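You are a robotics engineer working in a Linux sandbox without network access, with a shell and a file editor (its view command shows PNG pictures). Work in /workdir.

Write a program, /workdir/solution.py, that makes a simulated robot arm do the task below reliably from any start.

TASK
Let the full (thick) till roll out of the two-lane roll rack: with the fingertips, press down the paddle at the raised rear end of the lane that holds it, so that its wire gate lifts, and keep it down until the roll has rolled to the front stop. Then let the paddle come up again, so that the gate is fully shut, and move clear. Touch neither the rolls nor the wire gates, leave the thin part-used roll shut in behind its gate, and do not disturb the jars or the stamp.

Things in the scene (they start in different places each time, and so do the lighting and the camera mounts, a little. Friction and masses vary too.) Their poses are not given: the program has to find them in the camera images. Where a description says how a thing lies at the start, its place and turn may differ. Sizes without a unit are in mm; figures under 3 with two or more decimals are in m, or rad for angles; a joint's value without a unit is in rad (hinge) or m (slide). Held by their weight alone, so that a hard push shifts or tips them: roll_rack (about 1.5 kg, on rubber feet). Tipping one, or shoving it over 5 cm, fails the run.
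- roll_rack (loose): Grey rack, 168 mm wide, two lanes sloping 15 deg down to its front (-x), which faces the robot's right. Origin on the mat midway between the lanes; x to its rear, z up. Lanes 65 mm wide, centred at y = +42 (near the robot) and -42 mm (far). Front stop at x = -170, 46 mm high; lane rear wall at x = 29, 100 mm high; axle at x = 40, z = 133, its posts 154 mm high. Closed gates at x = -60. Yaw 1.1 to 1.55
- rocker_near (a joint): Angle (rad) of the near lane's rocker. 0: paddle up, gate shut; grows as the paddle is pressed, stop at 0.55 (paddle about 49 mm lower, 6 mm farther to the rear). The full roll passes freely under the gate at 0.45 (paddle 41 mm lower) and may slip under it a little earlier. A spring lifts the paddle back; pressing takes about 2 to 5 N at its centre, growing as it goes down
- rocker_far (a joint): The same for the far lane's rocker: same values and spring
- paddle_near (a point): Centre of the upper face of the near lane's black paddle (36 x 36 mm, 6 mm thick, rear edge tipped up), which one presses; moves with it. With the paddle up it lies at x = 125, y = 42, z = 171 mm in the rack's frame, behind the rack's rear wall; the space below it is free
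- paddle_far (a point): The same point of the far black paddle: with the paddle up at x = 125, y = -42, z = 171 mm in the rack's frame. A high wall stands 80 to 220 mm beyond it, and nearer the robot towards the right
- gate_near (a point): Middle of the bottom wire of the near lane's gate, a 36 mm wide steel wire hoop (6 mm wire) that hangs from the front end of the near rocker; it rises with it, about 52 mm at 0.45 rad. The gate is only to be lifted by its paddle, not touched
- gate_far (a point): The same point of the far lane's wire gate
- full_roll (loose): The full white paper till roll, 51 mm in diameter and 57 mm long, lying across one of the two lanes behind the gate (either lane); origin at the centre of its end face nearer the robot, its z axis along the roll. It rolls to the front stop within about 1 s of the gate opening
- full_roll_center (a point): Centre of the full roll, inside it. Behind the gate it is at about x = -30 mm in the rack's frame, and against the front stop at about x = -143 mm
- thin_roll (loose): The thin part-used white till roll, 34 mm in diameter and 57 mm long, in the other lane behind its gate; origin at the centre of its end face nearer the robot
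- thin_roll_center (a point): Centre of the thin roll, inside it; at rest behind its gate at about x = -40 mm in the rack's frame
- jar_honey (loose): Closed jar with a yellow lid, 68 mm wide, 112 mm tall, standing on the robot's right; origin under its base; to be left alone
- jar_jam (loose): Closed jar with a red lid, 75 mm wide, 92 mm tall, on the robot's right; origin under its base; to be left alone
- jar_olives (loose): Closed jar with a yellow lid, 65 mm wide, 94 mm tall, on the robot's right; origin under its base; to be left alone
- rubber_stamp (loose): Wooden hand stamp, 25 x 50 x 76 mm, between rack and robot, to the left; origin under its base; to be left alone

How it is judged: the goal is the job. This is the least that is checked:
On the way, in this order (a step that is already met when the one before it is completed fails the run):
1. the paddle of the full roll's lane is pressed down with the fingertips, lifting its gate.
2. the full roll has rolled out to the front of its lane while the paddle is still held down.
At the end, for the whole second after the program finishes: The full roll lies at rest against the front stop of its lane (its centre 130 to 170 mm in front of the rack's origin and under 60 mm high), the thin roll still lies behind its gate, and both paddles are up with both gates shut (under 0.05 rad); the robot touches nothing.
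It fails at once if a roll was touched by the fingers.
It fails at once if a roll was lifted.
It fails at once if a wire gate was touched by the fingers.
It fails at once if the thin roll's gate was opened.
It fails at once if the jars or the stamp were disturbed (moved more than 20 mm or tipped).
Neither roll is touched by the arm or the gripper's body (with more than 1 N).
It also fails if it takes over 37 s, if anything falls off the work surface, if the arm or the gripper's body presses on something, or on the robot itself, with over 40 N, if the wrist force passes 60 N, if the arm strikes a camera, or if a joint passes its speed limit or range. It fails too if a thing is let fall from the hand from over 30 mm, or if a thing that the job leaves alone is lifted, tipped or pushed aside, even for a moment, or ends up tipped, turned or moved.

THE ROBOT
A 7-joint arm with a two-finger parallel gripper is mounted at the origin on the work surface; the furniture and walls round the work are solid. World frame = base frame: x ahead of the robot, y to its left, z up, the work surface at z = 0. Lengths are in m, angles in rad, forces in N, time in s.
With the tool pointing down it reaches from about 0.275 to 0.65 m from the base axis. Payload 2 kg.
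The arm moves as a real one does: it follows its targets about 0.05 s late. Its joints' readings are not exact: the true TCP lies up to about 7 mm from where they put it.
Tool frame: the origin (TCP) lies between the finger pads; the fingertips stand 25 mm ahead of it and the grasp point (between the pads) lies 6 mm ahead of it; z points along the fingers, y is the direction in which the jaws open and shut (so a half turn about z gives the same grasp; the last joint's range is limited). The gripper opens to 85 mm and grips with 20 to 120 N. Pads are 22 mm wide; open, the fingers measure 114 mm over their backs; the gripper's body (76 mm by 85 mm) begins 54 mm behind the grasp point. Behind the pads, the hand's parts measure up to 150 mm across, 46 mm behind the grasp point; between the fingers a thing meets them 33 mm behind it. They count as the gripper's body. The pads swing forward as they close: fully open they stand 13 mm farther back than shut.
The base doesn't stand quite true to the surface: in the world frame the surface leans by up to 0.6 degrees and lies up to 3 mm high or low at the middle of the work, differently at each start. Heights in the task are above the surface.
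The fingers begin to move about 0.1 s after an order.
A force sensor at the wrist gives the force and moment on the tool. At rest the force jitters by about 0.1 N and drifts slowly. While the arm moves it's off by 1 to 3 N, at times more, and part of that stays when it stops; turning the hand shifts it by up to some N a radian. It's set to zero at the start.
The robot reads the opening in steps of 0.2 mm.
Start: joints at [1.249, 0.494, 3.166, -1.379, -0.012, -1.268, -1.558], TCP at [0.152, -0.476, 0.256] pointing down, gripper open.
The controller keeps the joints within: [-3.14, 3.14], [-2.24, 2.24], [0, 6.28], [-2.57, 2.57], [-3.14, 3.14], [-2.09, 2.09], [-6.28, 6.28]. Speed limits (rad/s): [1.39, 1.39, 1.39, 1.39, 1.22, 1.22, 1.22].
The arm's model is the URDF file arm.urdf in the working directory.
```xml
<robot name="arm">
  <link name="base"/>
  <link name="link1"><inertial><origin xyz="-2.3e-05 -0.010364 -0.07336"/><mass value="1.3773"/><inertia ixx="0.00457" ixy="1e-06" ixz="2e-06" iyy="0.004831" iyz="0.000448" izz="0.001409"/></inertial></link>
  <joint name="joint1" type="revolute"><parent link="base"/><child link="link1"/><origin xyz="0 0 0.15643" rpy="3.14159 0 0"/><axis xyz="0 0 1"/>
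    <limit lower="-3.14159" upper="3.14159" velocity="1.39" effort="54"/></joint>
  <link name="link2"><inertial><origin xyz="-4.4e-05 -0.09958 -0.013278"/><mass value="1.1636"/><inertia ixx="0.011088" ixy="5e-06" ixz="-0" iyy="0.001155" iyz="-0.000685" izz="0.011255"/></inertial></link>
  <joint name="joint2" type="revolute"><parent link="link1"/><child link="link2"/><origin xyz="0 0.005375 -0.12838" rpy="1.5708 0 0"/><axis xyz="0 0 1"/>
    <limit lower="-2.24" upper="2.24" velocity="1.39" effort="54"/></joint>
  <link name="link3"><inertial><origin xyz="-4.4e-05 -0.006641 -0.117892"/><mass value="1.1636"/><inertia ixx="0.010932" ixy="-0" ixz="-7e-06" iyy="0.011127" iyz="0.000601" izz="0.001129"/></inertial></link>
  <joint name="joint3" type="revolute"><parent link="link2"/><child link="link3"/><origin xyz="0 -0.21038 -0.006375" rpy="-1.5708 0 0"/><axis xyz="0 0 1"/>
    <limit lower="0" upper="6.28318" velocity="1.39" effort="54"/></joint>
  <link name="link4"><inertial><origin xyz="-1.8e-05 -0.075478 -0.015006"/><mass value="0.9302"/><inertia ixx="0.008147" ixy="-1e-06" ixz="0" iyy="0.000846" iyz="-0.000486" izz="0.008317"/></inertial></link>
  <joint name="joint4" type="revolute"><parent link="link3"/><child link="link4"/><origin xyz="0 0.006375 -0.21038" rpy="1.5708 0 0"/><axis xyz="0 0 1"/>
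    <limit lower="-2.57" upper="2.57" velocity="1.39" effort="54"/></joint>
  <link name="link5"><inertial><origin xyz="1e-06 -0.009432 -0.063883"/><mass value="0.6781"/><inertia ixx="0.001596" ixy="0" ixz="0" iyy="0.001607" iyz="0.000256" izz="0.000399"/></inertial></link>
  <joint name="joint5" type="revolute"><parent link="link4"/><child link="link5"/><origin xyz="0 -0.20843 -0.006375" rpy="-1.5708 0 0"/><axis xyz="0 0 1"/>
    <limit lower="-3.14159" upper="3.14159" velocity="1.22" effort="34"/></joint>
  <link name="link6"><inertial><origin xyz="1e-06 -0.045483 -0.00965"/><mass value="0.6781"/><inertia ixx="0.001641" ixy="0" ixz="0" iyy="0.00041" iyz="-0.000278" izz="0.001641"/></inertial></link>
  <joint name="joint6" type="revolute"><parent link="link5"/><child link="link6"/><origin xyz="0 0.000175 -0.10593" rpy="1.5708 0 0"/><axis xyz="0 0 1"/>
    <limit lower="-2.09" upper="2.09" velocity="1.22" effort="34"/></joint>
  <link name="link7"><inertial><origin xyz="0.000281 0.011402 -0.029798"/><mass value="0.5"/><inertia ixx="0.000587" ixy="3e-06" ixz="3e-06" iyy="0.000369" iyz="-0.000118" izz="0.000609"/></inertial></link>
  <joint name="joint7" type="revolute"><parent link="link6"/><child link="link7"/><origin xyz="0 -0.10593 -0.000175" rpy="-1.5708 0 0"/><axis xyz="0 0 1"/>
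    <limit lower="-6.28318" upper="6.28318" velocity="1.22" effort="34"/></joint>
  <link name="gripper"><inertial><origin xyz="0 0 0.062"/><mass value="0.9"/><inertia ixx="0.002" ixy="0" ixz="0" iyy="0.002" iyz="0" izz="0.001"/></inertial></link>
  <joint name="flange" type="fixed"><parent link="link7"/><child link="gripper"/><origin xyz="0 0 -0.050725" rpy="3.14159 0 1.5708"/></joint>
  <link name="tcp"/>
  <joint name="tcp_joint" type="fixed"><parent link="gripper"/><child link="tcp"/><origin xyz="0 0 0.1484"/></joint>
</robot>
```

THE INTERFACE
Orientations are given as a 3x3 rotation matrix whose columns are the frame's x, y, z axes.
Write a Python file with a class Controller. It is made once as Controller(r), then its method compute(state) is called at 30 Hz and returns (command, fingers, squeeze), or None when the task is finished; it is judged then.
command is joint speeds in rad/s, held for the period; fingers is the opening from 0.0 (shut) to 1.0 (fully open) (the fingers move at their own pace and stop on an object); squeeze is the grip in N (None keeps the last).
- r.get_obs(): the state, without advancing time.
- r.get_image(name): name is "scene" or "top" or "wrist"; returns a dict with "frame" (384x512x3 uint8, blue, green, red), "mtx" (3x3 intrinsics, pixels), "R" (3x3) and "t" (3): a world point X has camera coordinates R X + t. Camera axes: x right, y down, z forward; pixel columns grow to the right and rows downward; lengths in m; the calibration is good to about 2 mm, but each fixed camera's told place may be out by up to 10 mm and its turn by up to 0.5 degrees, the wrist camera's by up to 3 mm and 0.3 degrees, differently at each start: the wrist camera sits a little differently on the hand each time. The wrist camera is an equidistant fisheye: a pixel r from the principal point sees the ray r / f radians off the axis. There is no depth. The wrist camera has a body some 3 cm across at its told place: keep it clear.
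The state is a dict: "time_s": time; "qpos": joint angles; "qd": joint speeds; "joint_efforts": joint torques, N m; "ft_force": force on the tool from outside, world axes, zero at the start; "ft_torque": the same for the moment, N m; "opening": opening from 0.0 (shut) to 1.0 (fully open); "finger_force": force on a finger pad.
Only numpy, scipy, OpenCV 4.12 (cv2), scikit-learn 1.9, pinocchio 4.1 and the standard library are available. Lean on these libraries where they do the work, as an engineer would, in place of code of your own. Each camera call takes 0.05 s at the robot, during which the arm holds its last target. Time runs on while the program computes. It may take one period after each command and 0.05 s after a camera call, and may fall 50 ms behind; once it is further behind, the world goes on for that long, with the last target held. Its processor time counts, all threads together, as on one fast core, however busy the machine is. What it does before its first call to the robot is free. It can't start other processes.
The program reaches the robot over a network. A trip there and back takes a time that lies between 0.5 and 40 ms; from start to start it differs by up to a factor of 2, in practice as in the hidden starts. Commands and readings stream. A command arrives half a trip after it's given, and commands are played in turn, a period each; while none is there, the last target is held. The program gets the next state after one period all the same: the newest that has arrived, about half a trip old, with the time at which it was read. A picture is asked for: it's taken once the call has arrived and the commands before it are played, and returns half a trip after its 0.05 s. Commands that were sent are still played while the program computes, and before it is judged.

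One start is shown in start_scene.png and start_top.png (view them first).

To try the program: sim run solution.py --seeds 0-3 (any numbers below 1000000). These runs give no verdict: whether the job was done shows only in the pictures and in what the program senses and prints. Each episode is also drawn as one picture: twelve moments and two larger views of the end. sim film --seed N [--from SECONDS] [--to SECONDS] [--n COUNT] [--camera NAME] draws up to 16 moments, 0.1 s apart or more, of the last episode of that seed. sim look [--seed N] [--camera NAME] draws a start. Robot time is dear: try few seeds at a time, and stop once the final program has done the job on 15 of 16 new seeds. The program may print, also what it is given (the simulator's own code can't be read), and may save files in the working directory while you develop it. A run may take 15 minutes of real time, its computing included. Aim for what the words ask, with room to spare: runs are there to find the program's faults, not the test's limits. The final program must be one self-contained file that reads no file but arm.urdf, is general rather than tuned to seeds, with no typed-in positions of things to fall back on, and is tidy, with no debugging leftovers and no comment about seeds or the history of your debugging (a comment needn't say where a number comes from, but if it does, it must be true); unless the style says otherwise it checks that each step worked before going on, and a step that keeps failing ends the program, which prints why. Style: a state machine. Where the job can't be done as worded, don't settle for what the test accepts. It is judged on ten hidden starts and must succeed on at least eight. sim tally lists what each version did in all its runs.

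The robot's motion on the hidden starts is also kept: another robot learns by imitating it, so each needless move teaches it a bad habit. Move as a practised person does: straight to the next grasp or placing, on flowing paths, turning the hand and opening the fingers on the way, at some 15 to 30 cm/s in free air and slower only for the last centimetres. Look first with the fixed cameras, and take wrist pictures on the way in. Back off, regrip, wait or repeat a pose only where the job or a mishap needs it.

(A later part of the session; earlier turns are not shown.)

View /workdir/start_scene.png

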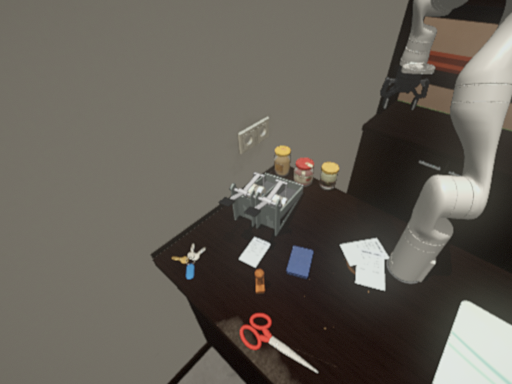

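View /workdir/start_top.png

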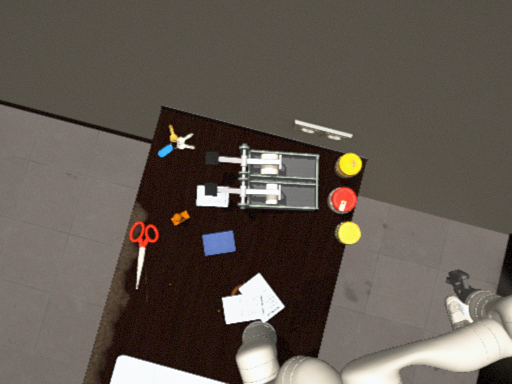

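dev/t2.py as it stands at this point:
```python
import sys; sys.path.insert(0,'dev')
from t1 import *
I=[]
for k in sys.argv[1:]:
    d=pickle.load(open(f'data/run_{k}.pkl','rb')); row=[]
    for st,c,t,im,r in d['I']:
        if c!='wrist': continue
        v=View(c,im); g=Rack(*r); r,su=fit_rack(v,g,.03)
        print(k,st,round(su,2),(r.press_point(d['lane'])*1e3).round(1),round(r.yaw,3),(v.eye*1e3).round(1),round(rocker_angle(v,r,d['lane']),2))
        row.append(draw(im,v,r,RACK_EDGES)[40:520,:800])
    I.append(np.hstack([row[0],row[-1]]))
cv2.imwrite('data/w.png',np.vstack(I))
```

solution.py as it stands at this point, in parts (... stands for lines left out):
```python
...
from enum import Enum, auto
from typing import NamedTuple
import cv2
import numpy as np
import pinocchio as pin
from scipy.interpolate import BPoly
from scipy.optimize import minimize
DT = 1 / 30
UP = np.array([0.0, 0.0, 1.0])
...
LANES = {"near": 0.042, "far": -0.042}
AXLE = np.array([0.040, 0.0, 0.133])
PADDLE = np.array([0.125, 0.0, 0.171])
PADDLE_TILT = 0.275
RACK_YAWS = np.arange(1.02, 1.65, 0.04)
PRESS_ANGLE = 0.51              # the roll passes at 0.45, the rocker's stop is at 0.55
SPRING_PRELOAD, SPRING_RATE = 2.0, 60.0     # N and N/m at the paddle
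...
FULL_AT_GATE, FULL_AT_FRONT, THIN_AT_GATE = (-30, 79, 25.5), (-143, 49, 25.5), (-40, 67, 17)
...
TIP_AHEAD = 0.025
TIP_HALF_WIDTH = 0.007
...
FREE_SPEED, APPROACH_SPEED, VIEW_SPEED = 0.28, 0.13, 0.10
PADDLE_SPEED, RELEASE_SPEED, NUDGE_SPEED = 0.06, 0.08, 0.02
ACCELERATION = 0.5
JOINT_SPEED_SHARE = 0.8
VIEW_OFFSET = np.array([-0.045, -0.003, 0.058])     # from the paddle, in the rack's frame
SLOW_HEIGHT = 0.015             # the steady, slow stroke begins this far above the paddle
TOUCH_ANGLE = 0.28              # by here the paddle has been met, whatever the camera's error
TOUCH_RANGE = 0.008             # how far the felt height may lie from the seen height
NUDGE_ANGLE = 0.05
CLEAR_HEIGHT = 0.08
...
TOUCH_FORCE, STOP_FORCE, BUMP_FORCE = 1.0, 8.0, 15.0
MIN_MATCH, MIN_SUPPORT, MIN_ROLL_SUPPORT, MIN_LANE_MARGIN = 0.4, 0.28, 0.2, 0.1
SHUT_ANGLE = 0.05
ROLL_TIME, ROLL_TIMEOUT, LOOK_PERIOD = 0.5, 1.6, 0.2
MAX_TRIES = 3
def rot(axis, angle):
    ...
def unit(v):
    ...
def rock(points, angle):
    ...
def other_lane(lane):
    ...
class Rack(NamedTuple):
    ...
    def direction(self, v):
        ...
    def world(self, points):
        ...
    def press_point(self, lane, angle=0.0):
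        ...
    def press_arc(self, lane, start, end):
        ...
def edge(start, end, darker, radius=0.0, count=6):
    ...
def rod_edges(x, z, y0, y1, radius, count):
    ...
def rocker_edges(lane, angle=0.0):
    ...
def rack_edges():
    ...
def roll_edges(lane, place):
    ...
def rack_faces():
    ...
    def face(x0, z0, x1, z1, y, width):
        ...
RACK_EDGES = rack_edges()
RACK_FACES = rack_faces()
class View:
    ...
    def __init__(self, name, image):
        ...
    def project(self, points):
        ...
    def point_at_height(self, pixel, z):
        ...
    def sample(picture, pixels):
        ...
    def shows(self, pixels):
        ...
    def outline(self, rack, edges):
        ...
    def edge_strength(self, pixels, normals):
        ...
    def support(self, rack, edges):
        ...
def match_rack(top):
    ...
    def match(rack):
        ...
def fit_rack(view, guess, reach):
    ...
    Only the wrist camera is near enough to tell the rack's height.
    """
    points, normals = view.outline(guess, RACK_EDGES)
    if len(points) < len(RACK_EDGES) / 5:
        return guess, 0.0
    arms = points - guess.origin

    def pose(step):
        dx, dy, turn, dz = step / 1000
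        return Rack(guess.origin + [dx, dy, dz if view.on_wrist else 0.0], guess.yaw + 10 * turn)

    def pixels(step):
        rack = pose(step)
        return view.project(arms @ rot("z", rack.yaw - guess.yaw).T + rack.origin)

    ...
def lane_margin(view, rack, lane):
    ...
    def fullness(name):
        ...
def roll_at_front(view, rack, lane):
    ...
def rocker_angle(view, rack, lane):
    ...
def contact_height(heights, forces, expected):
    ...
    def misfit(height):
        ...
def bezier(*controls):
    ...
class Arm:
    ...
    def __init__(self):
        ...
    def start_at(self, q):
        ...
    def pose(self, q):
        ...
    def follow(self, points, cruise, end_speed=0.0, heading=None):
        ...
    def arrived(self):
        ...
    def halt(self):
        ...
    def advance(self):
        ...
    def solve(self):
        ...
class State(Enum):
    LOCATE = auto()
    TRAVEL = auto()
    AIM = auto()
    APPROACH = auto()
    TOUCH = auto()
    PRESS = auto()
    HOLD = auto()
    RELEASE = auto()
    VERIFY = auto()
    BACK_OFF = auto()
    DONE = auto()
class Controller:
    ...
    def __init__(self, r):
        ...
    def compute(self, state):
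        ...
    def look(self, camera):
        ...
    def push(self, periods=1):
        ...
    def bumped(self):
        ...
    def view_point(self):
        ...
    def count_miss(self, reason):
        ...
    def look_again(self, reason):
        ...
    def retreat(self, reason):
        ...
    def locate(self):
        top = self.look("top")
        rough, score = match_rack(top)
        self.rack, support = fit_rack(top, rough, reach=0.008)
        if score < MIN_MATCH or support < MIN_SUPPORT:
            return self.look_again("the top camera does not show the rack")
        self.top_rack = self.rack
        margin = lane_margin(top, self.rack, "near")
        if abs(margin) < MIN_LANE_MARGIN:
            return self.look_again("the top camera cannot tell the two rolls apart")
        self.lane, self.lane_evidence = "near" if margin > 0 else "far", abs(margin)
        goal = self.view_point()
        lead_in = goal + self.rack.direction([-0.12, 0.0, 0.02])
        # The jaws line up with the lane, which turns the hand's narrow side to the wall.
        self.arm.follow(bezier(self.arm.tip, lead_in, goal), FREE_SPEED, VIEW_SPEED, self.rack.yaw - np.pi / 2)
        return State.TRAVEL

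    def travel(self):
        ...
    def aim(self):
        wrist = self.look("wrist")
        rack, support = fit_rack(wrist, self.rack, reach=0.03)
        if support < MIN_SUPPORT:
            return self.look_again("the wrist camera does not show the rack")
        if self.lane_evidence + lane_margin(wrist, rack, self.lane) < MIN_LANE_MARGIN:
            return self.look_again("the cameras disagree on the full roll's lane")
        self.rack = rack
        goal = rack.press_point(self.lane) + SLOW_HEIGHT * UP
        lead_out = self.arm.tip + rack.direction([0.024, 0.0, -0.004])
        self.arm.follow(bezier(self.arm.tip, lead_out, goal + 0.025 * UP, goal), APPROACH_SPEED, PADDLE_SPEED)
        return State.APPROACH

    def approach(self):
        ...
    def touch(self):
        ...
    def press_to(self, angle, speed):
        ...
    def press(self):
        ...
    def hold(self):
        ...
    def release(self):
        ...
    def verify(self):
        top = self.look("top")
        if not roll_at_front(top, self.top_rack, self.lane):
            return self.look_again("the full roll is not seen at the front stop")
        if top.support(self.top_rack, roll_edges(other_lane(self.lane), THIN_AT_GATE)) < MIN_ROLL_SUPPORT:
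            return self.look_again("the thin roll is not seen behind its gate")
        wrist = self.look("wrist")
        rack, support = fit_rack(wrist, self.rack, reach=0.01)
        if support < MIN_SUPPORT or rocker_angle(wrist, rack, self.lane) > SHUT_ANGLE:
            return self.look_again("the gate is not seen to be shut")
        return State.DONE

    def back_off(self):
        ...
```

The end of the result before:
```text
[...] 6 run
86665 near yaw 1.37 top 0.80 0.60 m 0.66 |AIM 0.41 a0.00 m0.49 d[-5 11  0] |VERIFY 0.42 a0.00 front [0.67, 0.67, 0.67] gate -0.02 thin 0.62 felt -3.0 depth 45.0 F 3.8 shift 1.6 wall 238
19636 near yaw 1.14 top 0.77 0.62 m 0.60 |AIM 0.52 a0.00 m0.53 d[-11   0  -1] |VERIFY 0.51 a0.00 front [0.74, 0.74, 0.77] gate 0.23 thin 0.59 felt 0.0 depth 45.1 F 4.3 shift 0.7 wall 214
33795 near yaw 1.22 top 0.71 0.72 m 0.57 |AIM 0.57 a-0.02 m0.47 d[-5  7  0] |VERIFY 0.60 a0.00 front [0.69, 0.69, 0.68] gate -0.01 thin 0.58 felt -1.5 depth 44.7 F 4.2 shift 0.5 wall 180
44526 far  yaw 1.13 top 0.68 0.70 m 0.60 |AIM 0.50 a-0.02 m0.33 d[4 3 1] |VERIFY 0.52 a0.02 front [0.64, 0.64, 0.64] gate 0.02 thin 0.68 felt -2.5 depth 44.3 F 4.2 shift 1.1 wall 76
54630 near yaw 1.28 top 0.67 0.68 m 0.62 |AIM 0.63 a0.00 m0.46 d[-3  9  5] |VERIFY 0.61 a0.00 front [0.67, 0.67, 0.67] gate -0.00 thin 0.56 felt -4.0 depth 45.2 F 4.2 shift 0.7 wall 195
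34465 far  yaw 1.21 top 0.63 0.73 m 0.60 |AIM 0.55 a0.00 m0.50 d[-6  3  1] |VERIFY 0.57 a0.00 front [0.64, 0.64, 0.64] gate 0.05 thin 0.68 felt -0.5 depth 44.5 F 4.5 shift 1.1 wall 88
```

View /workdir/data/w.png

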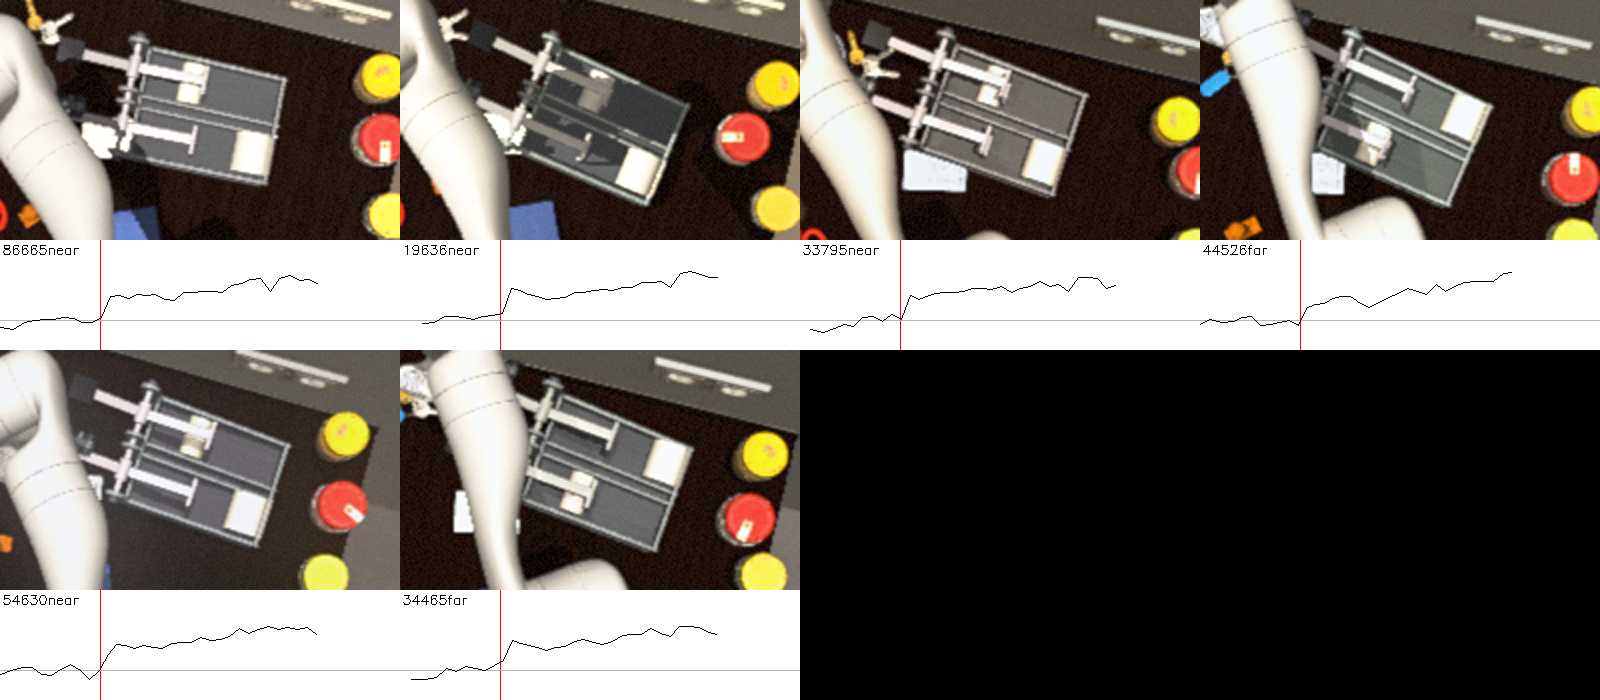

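```bash
cd /workdir; python3 - <<'E'
s=open('solution.py').read()
def rep(a,b):
    global s
    assert s.count(a)==1,a
    s=s.replace(a,b)
rep('''        top = self.look("top")
        if not roll_at_front''','''        top, wrist = self.look("top"), self.look("wrist")
        rack, support = fit_rack(wrist, self.rack, reach=0.01)
        thin_roll = roll_edges(other_lane(self.lane), THIN_AT_GATE)
        if not roll_at_front''')
rep("top.support(self.top_rack, roll_edges(other_lane(self.lane), THIN_AT_GATE)) <","max(top.support(self.top_rack, thin_roll), wrist.support(rack, thin_roll)) <")
rep('''        wrist = self.look("wrist")
        rack, support = fit_rack(wrist, self.rack, reach=0.01)
''','')
rep('''    def pose(step):
''','''    def pose(step):
        """The step is in mm, its turn being measured 100 mm from the origin."""
''')
open('solution.py','w').write(s)
E
sed -n '1,58p;325,520p' solution.py; ls pics
```

```bash
cd /workdir; p=$(sim film --seed 4 --from 2.6 --to 6.6 --n 6 --camera scene | sed 's/.*: //'); cp $p data/f.png
```

View /workdir/data/f.png

```text
"""Let the full till roll out of the two-lane rack by pressing its lane's paddle.

The top camera finds the rack and the full roll, a wrist picture on the way in corrects the
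rack's pose, and the wrist force tells where the shut fingertips meet the paddle.

States: LOCATE -> TRAVEL -> AIM -> APPROACH -> TOUCH -> PRESS -> HOLD -> RELEASE -> VERIFY -> DONE.
A missed step leads through BACK_OFF to another try, or to the end with the reason printed.
"""
from enum import Enum, auto
from typing import NamedTuple

import cv2
import numpy as np
import pinocchio as pin
from scipy.interpolate import BPoly
from scipy.optimize import minimize

DT = 1 / 30
UP = np.array([0.0, 0.0, 1.0])

# The rack, in its own frame.
LANES = {"near": 0.042, "far": -0.042}
AXLE = np.array([0.040, 0.0, 0.133])
PADDLE = np.array([0.125, 0.0, 0.171])
PADDLE_TILT = 0.275
RACK_YAWS = np.arange(1.02, 1.65, 0.04)
PRESS_ANGLE = 0.51              # the roll passes at 0.45, the rocker's stop is at 0.55
SPRING_PRELOAD, SPRING_RATE = 2.0, 60.0     # N and N/m at the paddle

# Places of the rolls in a lane: x, z and radius in mm.
FULL_AT_GATE, FULL_AT_FRONT, THIN_AT_GATE = (-30, 79, 25.5), (-143, 49, 25.5), (-40, 67, 17)

# The hand, with its fingers shut.
TIP_AHEAD = 0.025
TIP_HALF_WIDTH = 0.007

# Motion.
FREE_SPEED, APPROACH_SPEED, VIEW_SPEED = 0.28, 0.13, 0.10
PADDLE_SPEED, RELEASE_SPEED, NUDGE_SPEED = 0.06, 0.08, 0.02
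ACCELERATION = 0.5
JOINT_SPEED_SHARE = 0.8
VIEW_OFFSET = np.array([-0.045, -0.003, 0.058])     # from the paddle, in the rack's frame
SLOW_HEIGHT = 0.015             # the steady, slow stroke begins this far above the paddle
TOUCH_ANGLE = 0.28              # by here the paddle has been met, whatever the camera's error
TOUCH_RANGE = 0.008             # how far the felt height may lie from the seen height
NUDGE_ANGLE = 0.05
CLEAR_HEIGHT = 0.08

# Checks.
TOUCH_FORCE, STOP_FORCE, BUMP_FORCE = 1.0, 8.0, 15.0
MIN_MATCH, MIN_SUPPORT, MIN_ROLL_SUPPORT, MIN_LANE_MARGIN = 0.4, 0.28, 0.2, 0.1
SHUT_ANGLE = 0.05
ROLL_TIME, ROLL_TIMEOUT, LOOK_PERIOD = 0.5, 1.6, 0.2
MAX_TRIES = 3


def rot(axis, angle):
    return pin.utils.rotate(axis, float(angle))
        self.heading = np.arctan2(pose.rotation[1, 0], pose.rotation[0, 0])

    def pose(self, q):
        pin.framesForwardKinematics(self.model, self.data, q)
        return self.data.oMf[self.frame].copy()

    def follow(self, points, cruise, end_speed=0.0, heading=None):
        """Begin a path at the present place and speed."""
        self.points = np.vstack([self.tip, points])
        self.knots = np.r_[0, np.cumsum(np.linalg.norm(np.diff(self.points, axis=0), axis=1) + 1e-9)]
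        self.headings = (self.heading, self.heading if heading is None else heading)
        self.travelled, self.cruise, self.end_speed = 0.0, cruise, end_speed

    @property
    def arrived(self):
        return self.travelled >= self.knots[-1]

    def halt(self):
        self.speed = 0.0
        return np.zeros(self.model.nv)

    def advance(self):
        """The joint speeds for the next period on the path."""
        length = self.knots[-1]
        change = ACCELERATION * DT
        braking = np.sqrt((self.end_speed + change / 2) ** 2 + 2 * ACCELERATION * (length - self.travelled))
        self.speed = np.clip(min(self.cruise, braking - change / 2), self.speed - 2 * change, self.speed + change)
        self.travelled += self.speed * DT
        self.tip = np.array([np.interp(self.travelled, self.knots, axis) for axis in self.points.T])
        if self.end_speed and self.arrived:
            self.tip += (self.travelled - length) * unit(self.points[-1] - self.points[-2])
        self.heading = np.interp(self.travelled, (0, length), self.headings)

        speeds = (self.solve() - self.q) / DT
        speeds /= max(1.0, np.max(abs(speeds) / (JOINT_SPEED_SHARE * self.model.velocityLimit)))
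        self.q = self.q + speeds * DT
        return speeds

    def solve(self):
        place, turn = self.tip + TIP_AHEAD * UP, rot("z", self.heading) @ rot("x", np.pi)
        q = self.q.copy()
        for _ in range(3):
            pose = self.pose(q)
            error = np.r_[place - pose.translation, pin.log3(turn @ pose.rotation.T)]
            J = pin.computeFrameJacobian(self.model, self.data, q, self.frame, pin.LOCAL_WORLD_ALIGNED)
            q += J.T @ np.linalg.solve(J @ J.T + 1e-4 * np.eye(6), error)
        return q


# ------------------------------------------------------------------ the state machine

class State(Enum):
    LOCATE = auto()
    TRAVEL = auto()
    AIM = auto()
    APPROACH = auto()
    TOUCH = auto()
    PRESS = auto()
    HOLD = auto()
    RELEASE = auto()
    VERIFY = auto()
    BACK_OFF = auto()
    DONE = auto()


class Controller:
    """Each state's method returns either this period's joint speeds or the next state."""

    def __init__(self, r):
        cv2.setNumThreads(1)
        self.robot = r
        self.arm = Arm()
        self.state = State.LOCATE
        self.handlers = {State.LOCATE: self.locate, State.TRAVEL: self.travel, State.AIM: self.aim,
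                         State.APPROACH: self.approach, State.TOUCH: self.touch, State.PRESS: self.press,
                         State.HOLD: self.hold, State.RELEASE: self.release, State.VERIFY: self.verify,
                         State.BACK_OFF: self.back_off}
        self.misses = dict.fromkeys(State, 0)
        self.failure = None
        self.lane = None
        self.rack = None            # the rack where the arm has to find it
        self.top_rack = None        # the rack where the top camera, with its own error, sees it
        self.lane_evidence = 0.0
        self.angle = PRESS_ANGLE
        self.time = self.hold_start = self.next_look = 0.0
        self.sightings = 0
        self.forces, self.heights = [], []
        self.stroke_start = 0
        self.free_force = 0.0

    def compute(self, state):
        if self.arm.q is None:
            self.arm.start_at(state["qpos"])
        self.time = state["time_s"]
        self.forces.append(np.array(state["ft_force"]))
        self.heights.append(self.arm.pose(np.array(state["qpos"])).translation[2] - TIP_AHEAD)
        while self.state is not State.DONE:
            outcome = self.handlers[self.state]()
            if not isinstance(outcome, State):
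                return outcome, 0.0, 20.0
            self.state = outcome
        print(f"Failed: {self.failure}." if self.failure else
              f"Done: the full roll is at the front of the {self.lane} lane and its gate is shut again.")
        return None

    def look(self, camera):
        return View(camera, self.robot.get_image(camera))

    def push(self, periods=1):
        """Upward force on the fingertips in the last periods, over what was read in free air."""
        return np.median(self.forces[-periods:], axis=0)[2] - self.free_force

    def bumped(self):
        return np.linalg.norm(np.median(self.forces[-3:], axis=0)) > BUMP_FORCE

    def view_point(self):
        return self.rack.press_point(self.lane) + self.rack.direction(VIEW_OFFSET)

    def count_miss(self, reason):
        print(f"{self.state.name}: {reason}")
        self.misses[self.state] += 1
        if self.misses[self.state] >= MAX_TRIES:
            self.failure = reason

    def look_again(self, reason):
        """A picture did not show what it should: take another next period, or give up."""
        self.count_miss(reason)
        return State.DONE if self.failure else self.arm.halt()

    def retreat(self, reason):
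        """A move at the paddle went wrong: rise off it, back to the viewing place."""
        self.count_miss(reason)
        self.arm.halt()
        goal = self.view_point()
        above = np.r_[self.arm.tip[:2], goal[2]]
        self.arm.follow(bezier(self.arm.tip, above, above, goal), VIEW_SPEED)
        return State.BACK_OFF

    def locate(self):
        top = self.look("top")
        rough, score = match_rack(top)
        self.rack, support = fit_rack(top, rough, reach=0.008)
        if score < MIN_MATCH or support < MIN_SUPPORT:
            return self.look_again("the top camera does not show the rack")
        self.top_rack = self.rack
        margin = lane_margin(top, self.rack, "near")
        if abs(margin) < MIN_LANE_MARGIN:
            return self.look_again("the top camera cannot tell the two rolls apart")
        self.lane, self.lane_evidence = "near" if margin > 0 else "far", abs(margin)
        goal = self.view_point()
        lead_in = goal + self.rack.direction([-0.12, 0.0, 0.02])
        # The jaws line up with the lane, which turns the hand's narrow side to the wall.
        self.arm.follow(bezier(self.arm.tip, lead_in, goal), FREE_SPEED, VIEW_SPEED, self.rack.yaw - np.pi / 2)
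        return State.TRAVEL

    def travel(self):
        if self.bumped():
            self.failure = "the hand met something on its way to the rack"
            return State.DONE
        return State.AIM if self.arm.arrived else self.arm.advance()

    def aim(self):
        wrist = self.look("wrist")
        rack, support = fit_rack(wrist, self.rack, reach=0.03)
        if support < MIN_SUPPORT:
            return self.look_again("the wrist camera does not show the rack")
        if self.lane_evidence + lane_margin(wrist, rack, self.lane) < MIN_LANE_MARGIN:
            return self.look_again("the cameras disagree on the full roll's lane")
        self.rack = rack
        goal = rack.press_point(self.lane) + SLOW_HEIGHT * UP
        lead_out = self.arm.tip + rack.direction([0.024, 0.0, -0.004])
        self.arm.follow(bezier(self.arm.tip, lead_out, goal + 0.025 * UP, goal), APPROACH_SPEED, PADDLE_SPEED)
        return State.APPROACH

    def approach(self):
        if self.bumped():
            return self.retreat("the hand met something above the paddle")
        if not self.arm.arrived:
            return self.arm.advance()
        self.stroke_start = len(self.forces)
        self.free_force = np.median(self.forces[-15:], axis=0)[2]
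        self.arm.follow(self.rack.press_arc(self.lane, 0.0, TOUCH_ANGLE), PADDLE_SPEED, PADDLE_SPEED)
        return State.TOUCH

    def touch(self):
        """The first half of the stroke, which shows the paddle's true height."""
        if self.push() > STOP_FORCE:
            return self.retreat("the paddle does not give way")
        if not self.arm.arrived:
            return self.arm.advance()
        seen = self.rack.press_point(self.lane)[2]
        felt = contact_height(np.array(self.heights[self.stroke_start:]),
                              np.array(self.forces[self.stroke_start:])[:, 2], seen)
        self.rack = self.rack._replace(origin=self.rack.origin + (felt - seen) * UP)
        return self.press_to(PRESS_ANGLE, PADDLE_SPEED)

film_10_2.png
film_10_3.png
film_12_0.png
film_12_1.png
film_18_2.png
film_18_3.png
film_18_4.png
film_18_5.png
film_18_6.png
film_18_7.png
part_0_1.png
```

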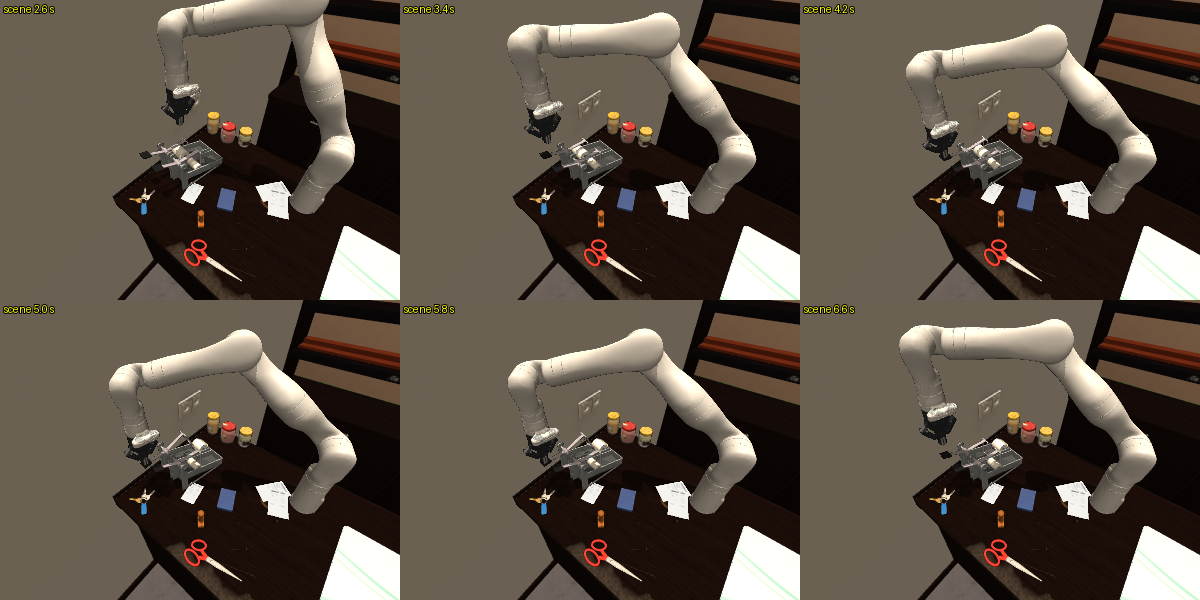

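```bash
cd /workdir; sim run solution.py --seeds 1000-1007 | grep -v -e drawn -e printed:
```

```text
seed 1000: ran (8.25 s)
  peaks (forces smoothed over 0.04 s; joint_speed as a share of its limit): {'wrist_N': 4.58, 'joint_speed': 0.44}
    Done: the full roll is at the front of the near lane and its gate is shut again.
seed 1001: ran (8.42 s)
  peaks (forces smoothed over 0.04 s; joint_speed as a share of its limit): {'wrist_N': 4.58, 'joint_speed': 0.44}
    Done: the full roll is at the front of the far lane and its gate is shut again.
seed 1002: ran (8.25 s)
  peaks (forces smoothed over 0.04 s; joint_speed as a share of its limit): {'wrist_N': 4.71, 'joint_speed': 0.45}
    Done: the full roll is at the front of the near lane and its gate is shut again.
seed 1003: ran (8.39 s)
  peaks (forces smoothed over 0.04 s; joint_speed as a share of its limit): {'wrist_N': 4.47, 'joint_speed': 0.46}
    Done: the full roll is at the front of the near lane and its gate is shut again.
seed 1004: ran (8.02 s)
  peaks (forces smoothed over 0.04 s; joint_speed as a share of its limit): {'wrist_N': 4.57, 'joint_speed': 0.46}
    Done: the full roll is at the front of the near lane and its gate is shut again.
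seed 1005: ran (8.25 s)
  peaks (forces smoothed over 0.04 s; joint_speed as a share of its limit): {'wrist_N': 4.55, 'joint_speed': 0.45}
    Done: the full roll is at the front of the near lane and its gate is shut again.
seed 1006: ran (7.96 s)
  peaks (forces smoothed over 0.04 s; joint_speed as a share of its limit): {'wrist_N': 4.55, 'joint_speed': 0.45}
    Done: the full roll is at the front of the near lane and its gate is shut again.
seed 1007: ran (8.32 s)
  peaks (forces smoothed over 0.04 s; joint_speed as a share of its limit): {'wrist_N': 4.55, 'joint_speed': 0.45}
    Done: the full roll is at the front of the near lane and its gate is shut again.
8 run
```

```bash
cd /workdir; sim run solution.py --seeds 1008-1015 | grep -v -e drawn -e printed:; ls pics; sim tally; python3 - <<'E'
import cv2,glob,numpy as np,subprocess
T=[]
for s in range(1000,1016):
    p=subprocess.run(f'sim film --seed {s} --n 2 --camera top',shell=True,capture_output=True,text=True).stdout.split()[-1]
    a=cv2.imread(p); h,w=a.shape[:2]
    if s==1000: print(a.shape)
    w=h*4//3
    c=np.hstack([cv2.resize(a[int(.25*h):int(.68*h),k*w+int(.3*w):k*w+int(.76*w)],(310,217)) for k in (0,1)])
    cv2.putText(c,str(s),(3,16),0,.6,(0,255,255),2); T.append(c)
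T+=[T[0]*0]*2
cv2.imwrite('data/w.png',np.vstack([np.hstack(T[i:i+3]) for i in range(0,18,3)]))
E
```

View /workdir/data/w.png

```text
seed 1008: ran (8.52 s)
  peaks (forces smoothed over 0.04 s; joint_speed as a share of its limit): {'wrist_N': 4.53, 'joint_speed': 0.46}
    Done: the full roll is at the front of the far lane and its gate is shut again.
seed 1009: ran (8.29 s)
  peaks (forces smoothed over 0.04 s; joint_speed as a share of its limit): {'wrist_N': 4.47, 'joint_speed': 0.44}
    Done: the full roll is at the front of the near lane and its gate is shut again.
seed 1010: ran (8.45 s)
  peaks (forces smoothed over 0.04 s; joint_speed as a share of its limit): {'wrist_N': 4.35, 'joint_speed': 0.44}
    Done: the full roll is at the front of the far lane and its gate is shut again.
seed 1011: ran (7.99 s)
  peaks (forces smoothed over 0.04 s; joint_speed as a share of its limit): {'wrist_N': 4.49, 'joint_speed': 0.45}
    Done: the full roll is at the front of the near lane and its gate is shut again.
seed 1012: ran (8.52 s)
  peaks (forces smoothed over 0.04 s; joint_speed as a share of its limit): {'wrist_N': 4.78, 'joint_speed': 0.47}
    Done: the full roll is at the front of the near lane and its gate is shut again.
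seed 1013: ran (8.28 s)
  peaks (forces smoothed over 0.04 s; joint_speed as a share of its limit): {'wrist_N': 4.67, 'joint_speed': 0.44}
    Done: the full roll is at the front of the near lane and its gate is shut again.
seed 1014: ran (8.36 s)
  peaks (forces smoothed over 0.04 s; joint_speed as a share of its limit): {'wrist_N': 4.59, 'joint_speed': 0.44}
    Done: the full roll is at the front of the near lane and its gate is shut again.
seed 1015: ran (8.29 s)
  peaks (forces smoothed over 0.04 s; joint_speed as a share of its limit): {'wrist_N': 4.2, 'joint_speed': 0.48}
    Done: the full roll is at the front of the near lane and its gate is shut again.
8 run
film_10_2.png
film_10_3.png
film_12_0.png
film_12_1.png
film_18_2.png
film_18_3.png
film_18_4.png
film_18_5.png
film_18_6.png
film_18_7.png
film_26_1000.png
film_26_1001.png
film_26_1002.png
film_26_1003.png
film_26_1004.png
film_26_1005.png
film_26_1006.png
film_26_1007.png
film_34_1008.png
film_34_1009.png
film_34_1010.png
film_34_1011.png
film_34_1012.png
film_34_1013.png
film_34_1014.png
film_34_1015.png
part_0_1.png
part_1_4.png
version 1, dev/grab.py: 8 runs, on seeds 0-7; peak wrist force 0 N, highest fall 0 mm, largest shift of a thing to be left alone 0 mm
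version 2, dev/survey.py: 2 runs, on seeds 2-3; peak wrist force 1 N, highest fall 0 mm, largest shift of a thing to be left alone 0 mm
version 3, dev/logged.py: 2 runs, on seeds 0-1; peak wrist force 5 N, highest fall 1 mm, largest shift of a thing to be left alone 0 mm
version 4, dev/logged.py: 6 runs, on seeds 2-7; peak wrist force 5 N, highest fall 1 mm, largest shift of a thing to be left alone 0 mm
version 5, solution.py as it stands: 16 runs, on seeds 1000-1015; peak wrist force 5 N, highest fall 1 mm, largest shift of a thing to be left alone 0 mm
(450, 1200, 3)
```

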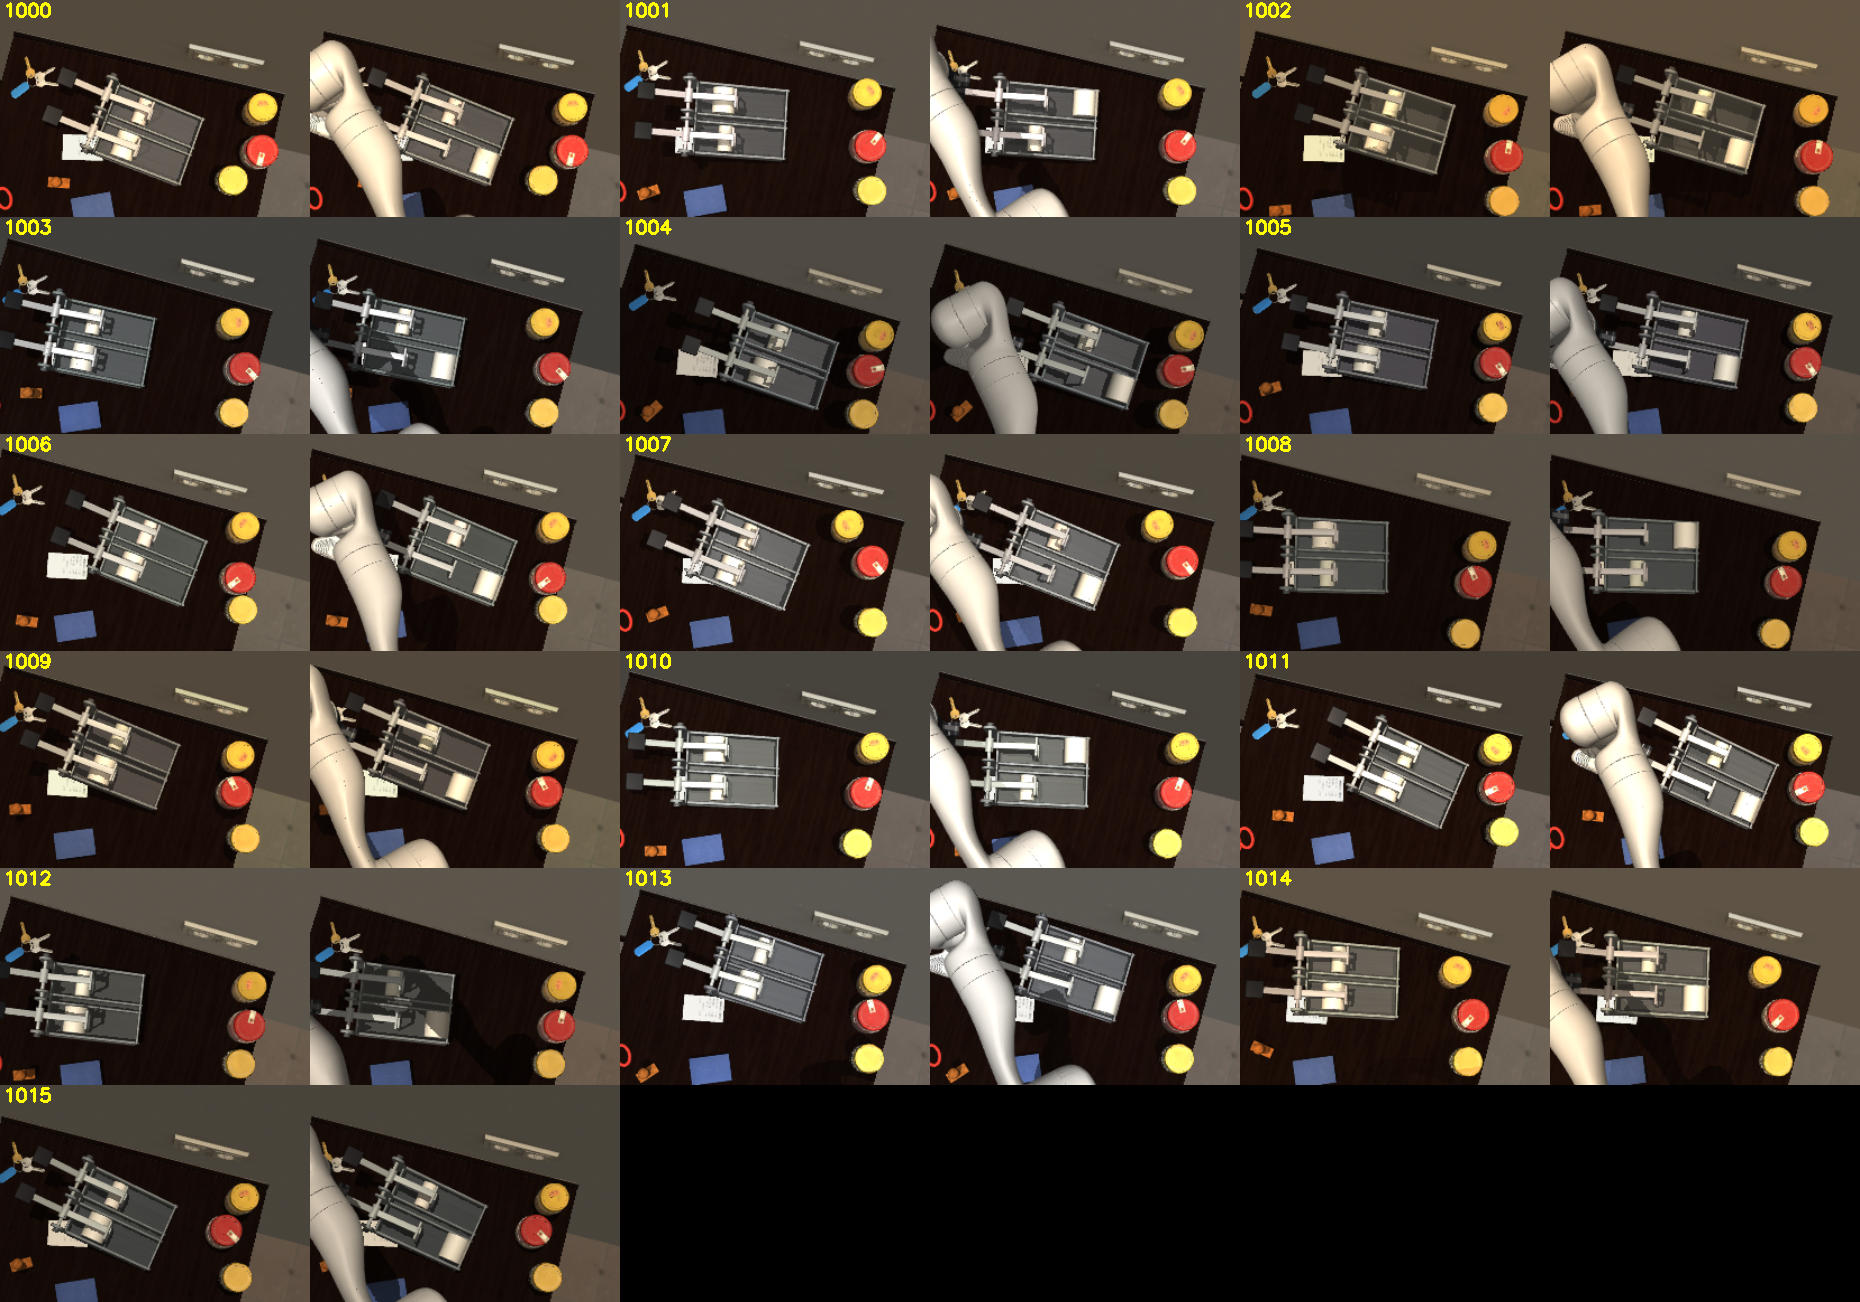

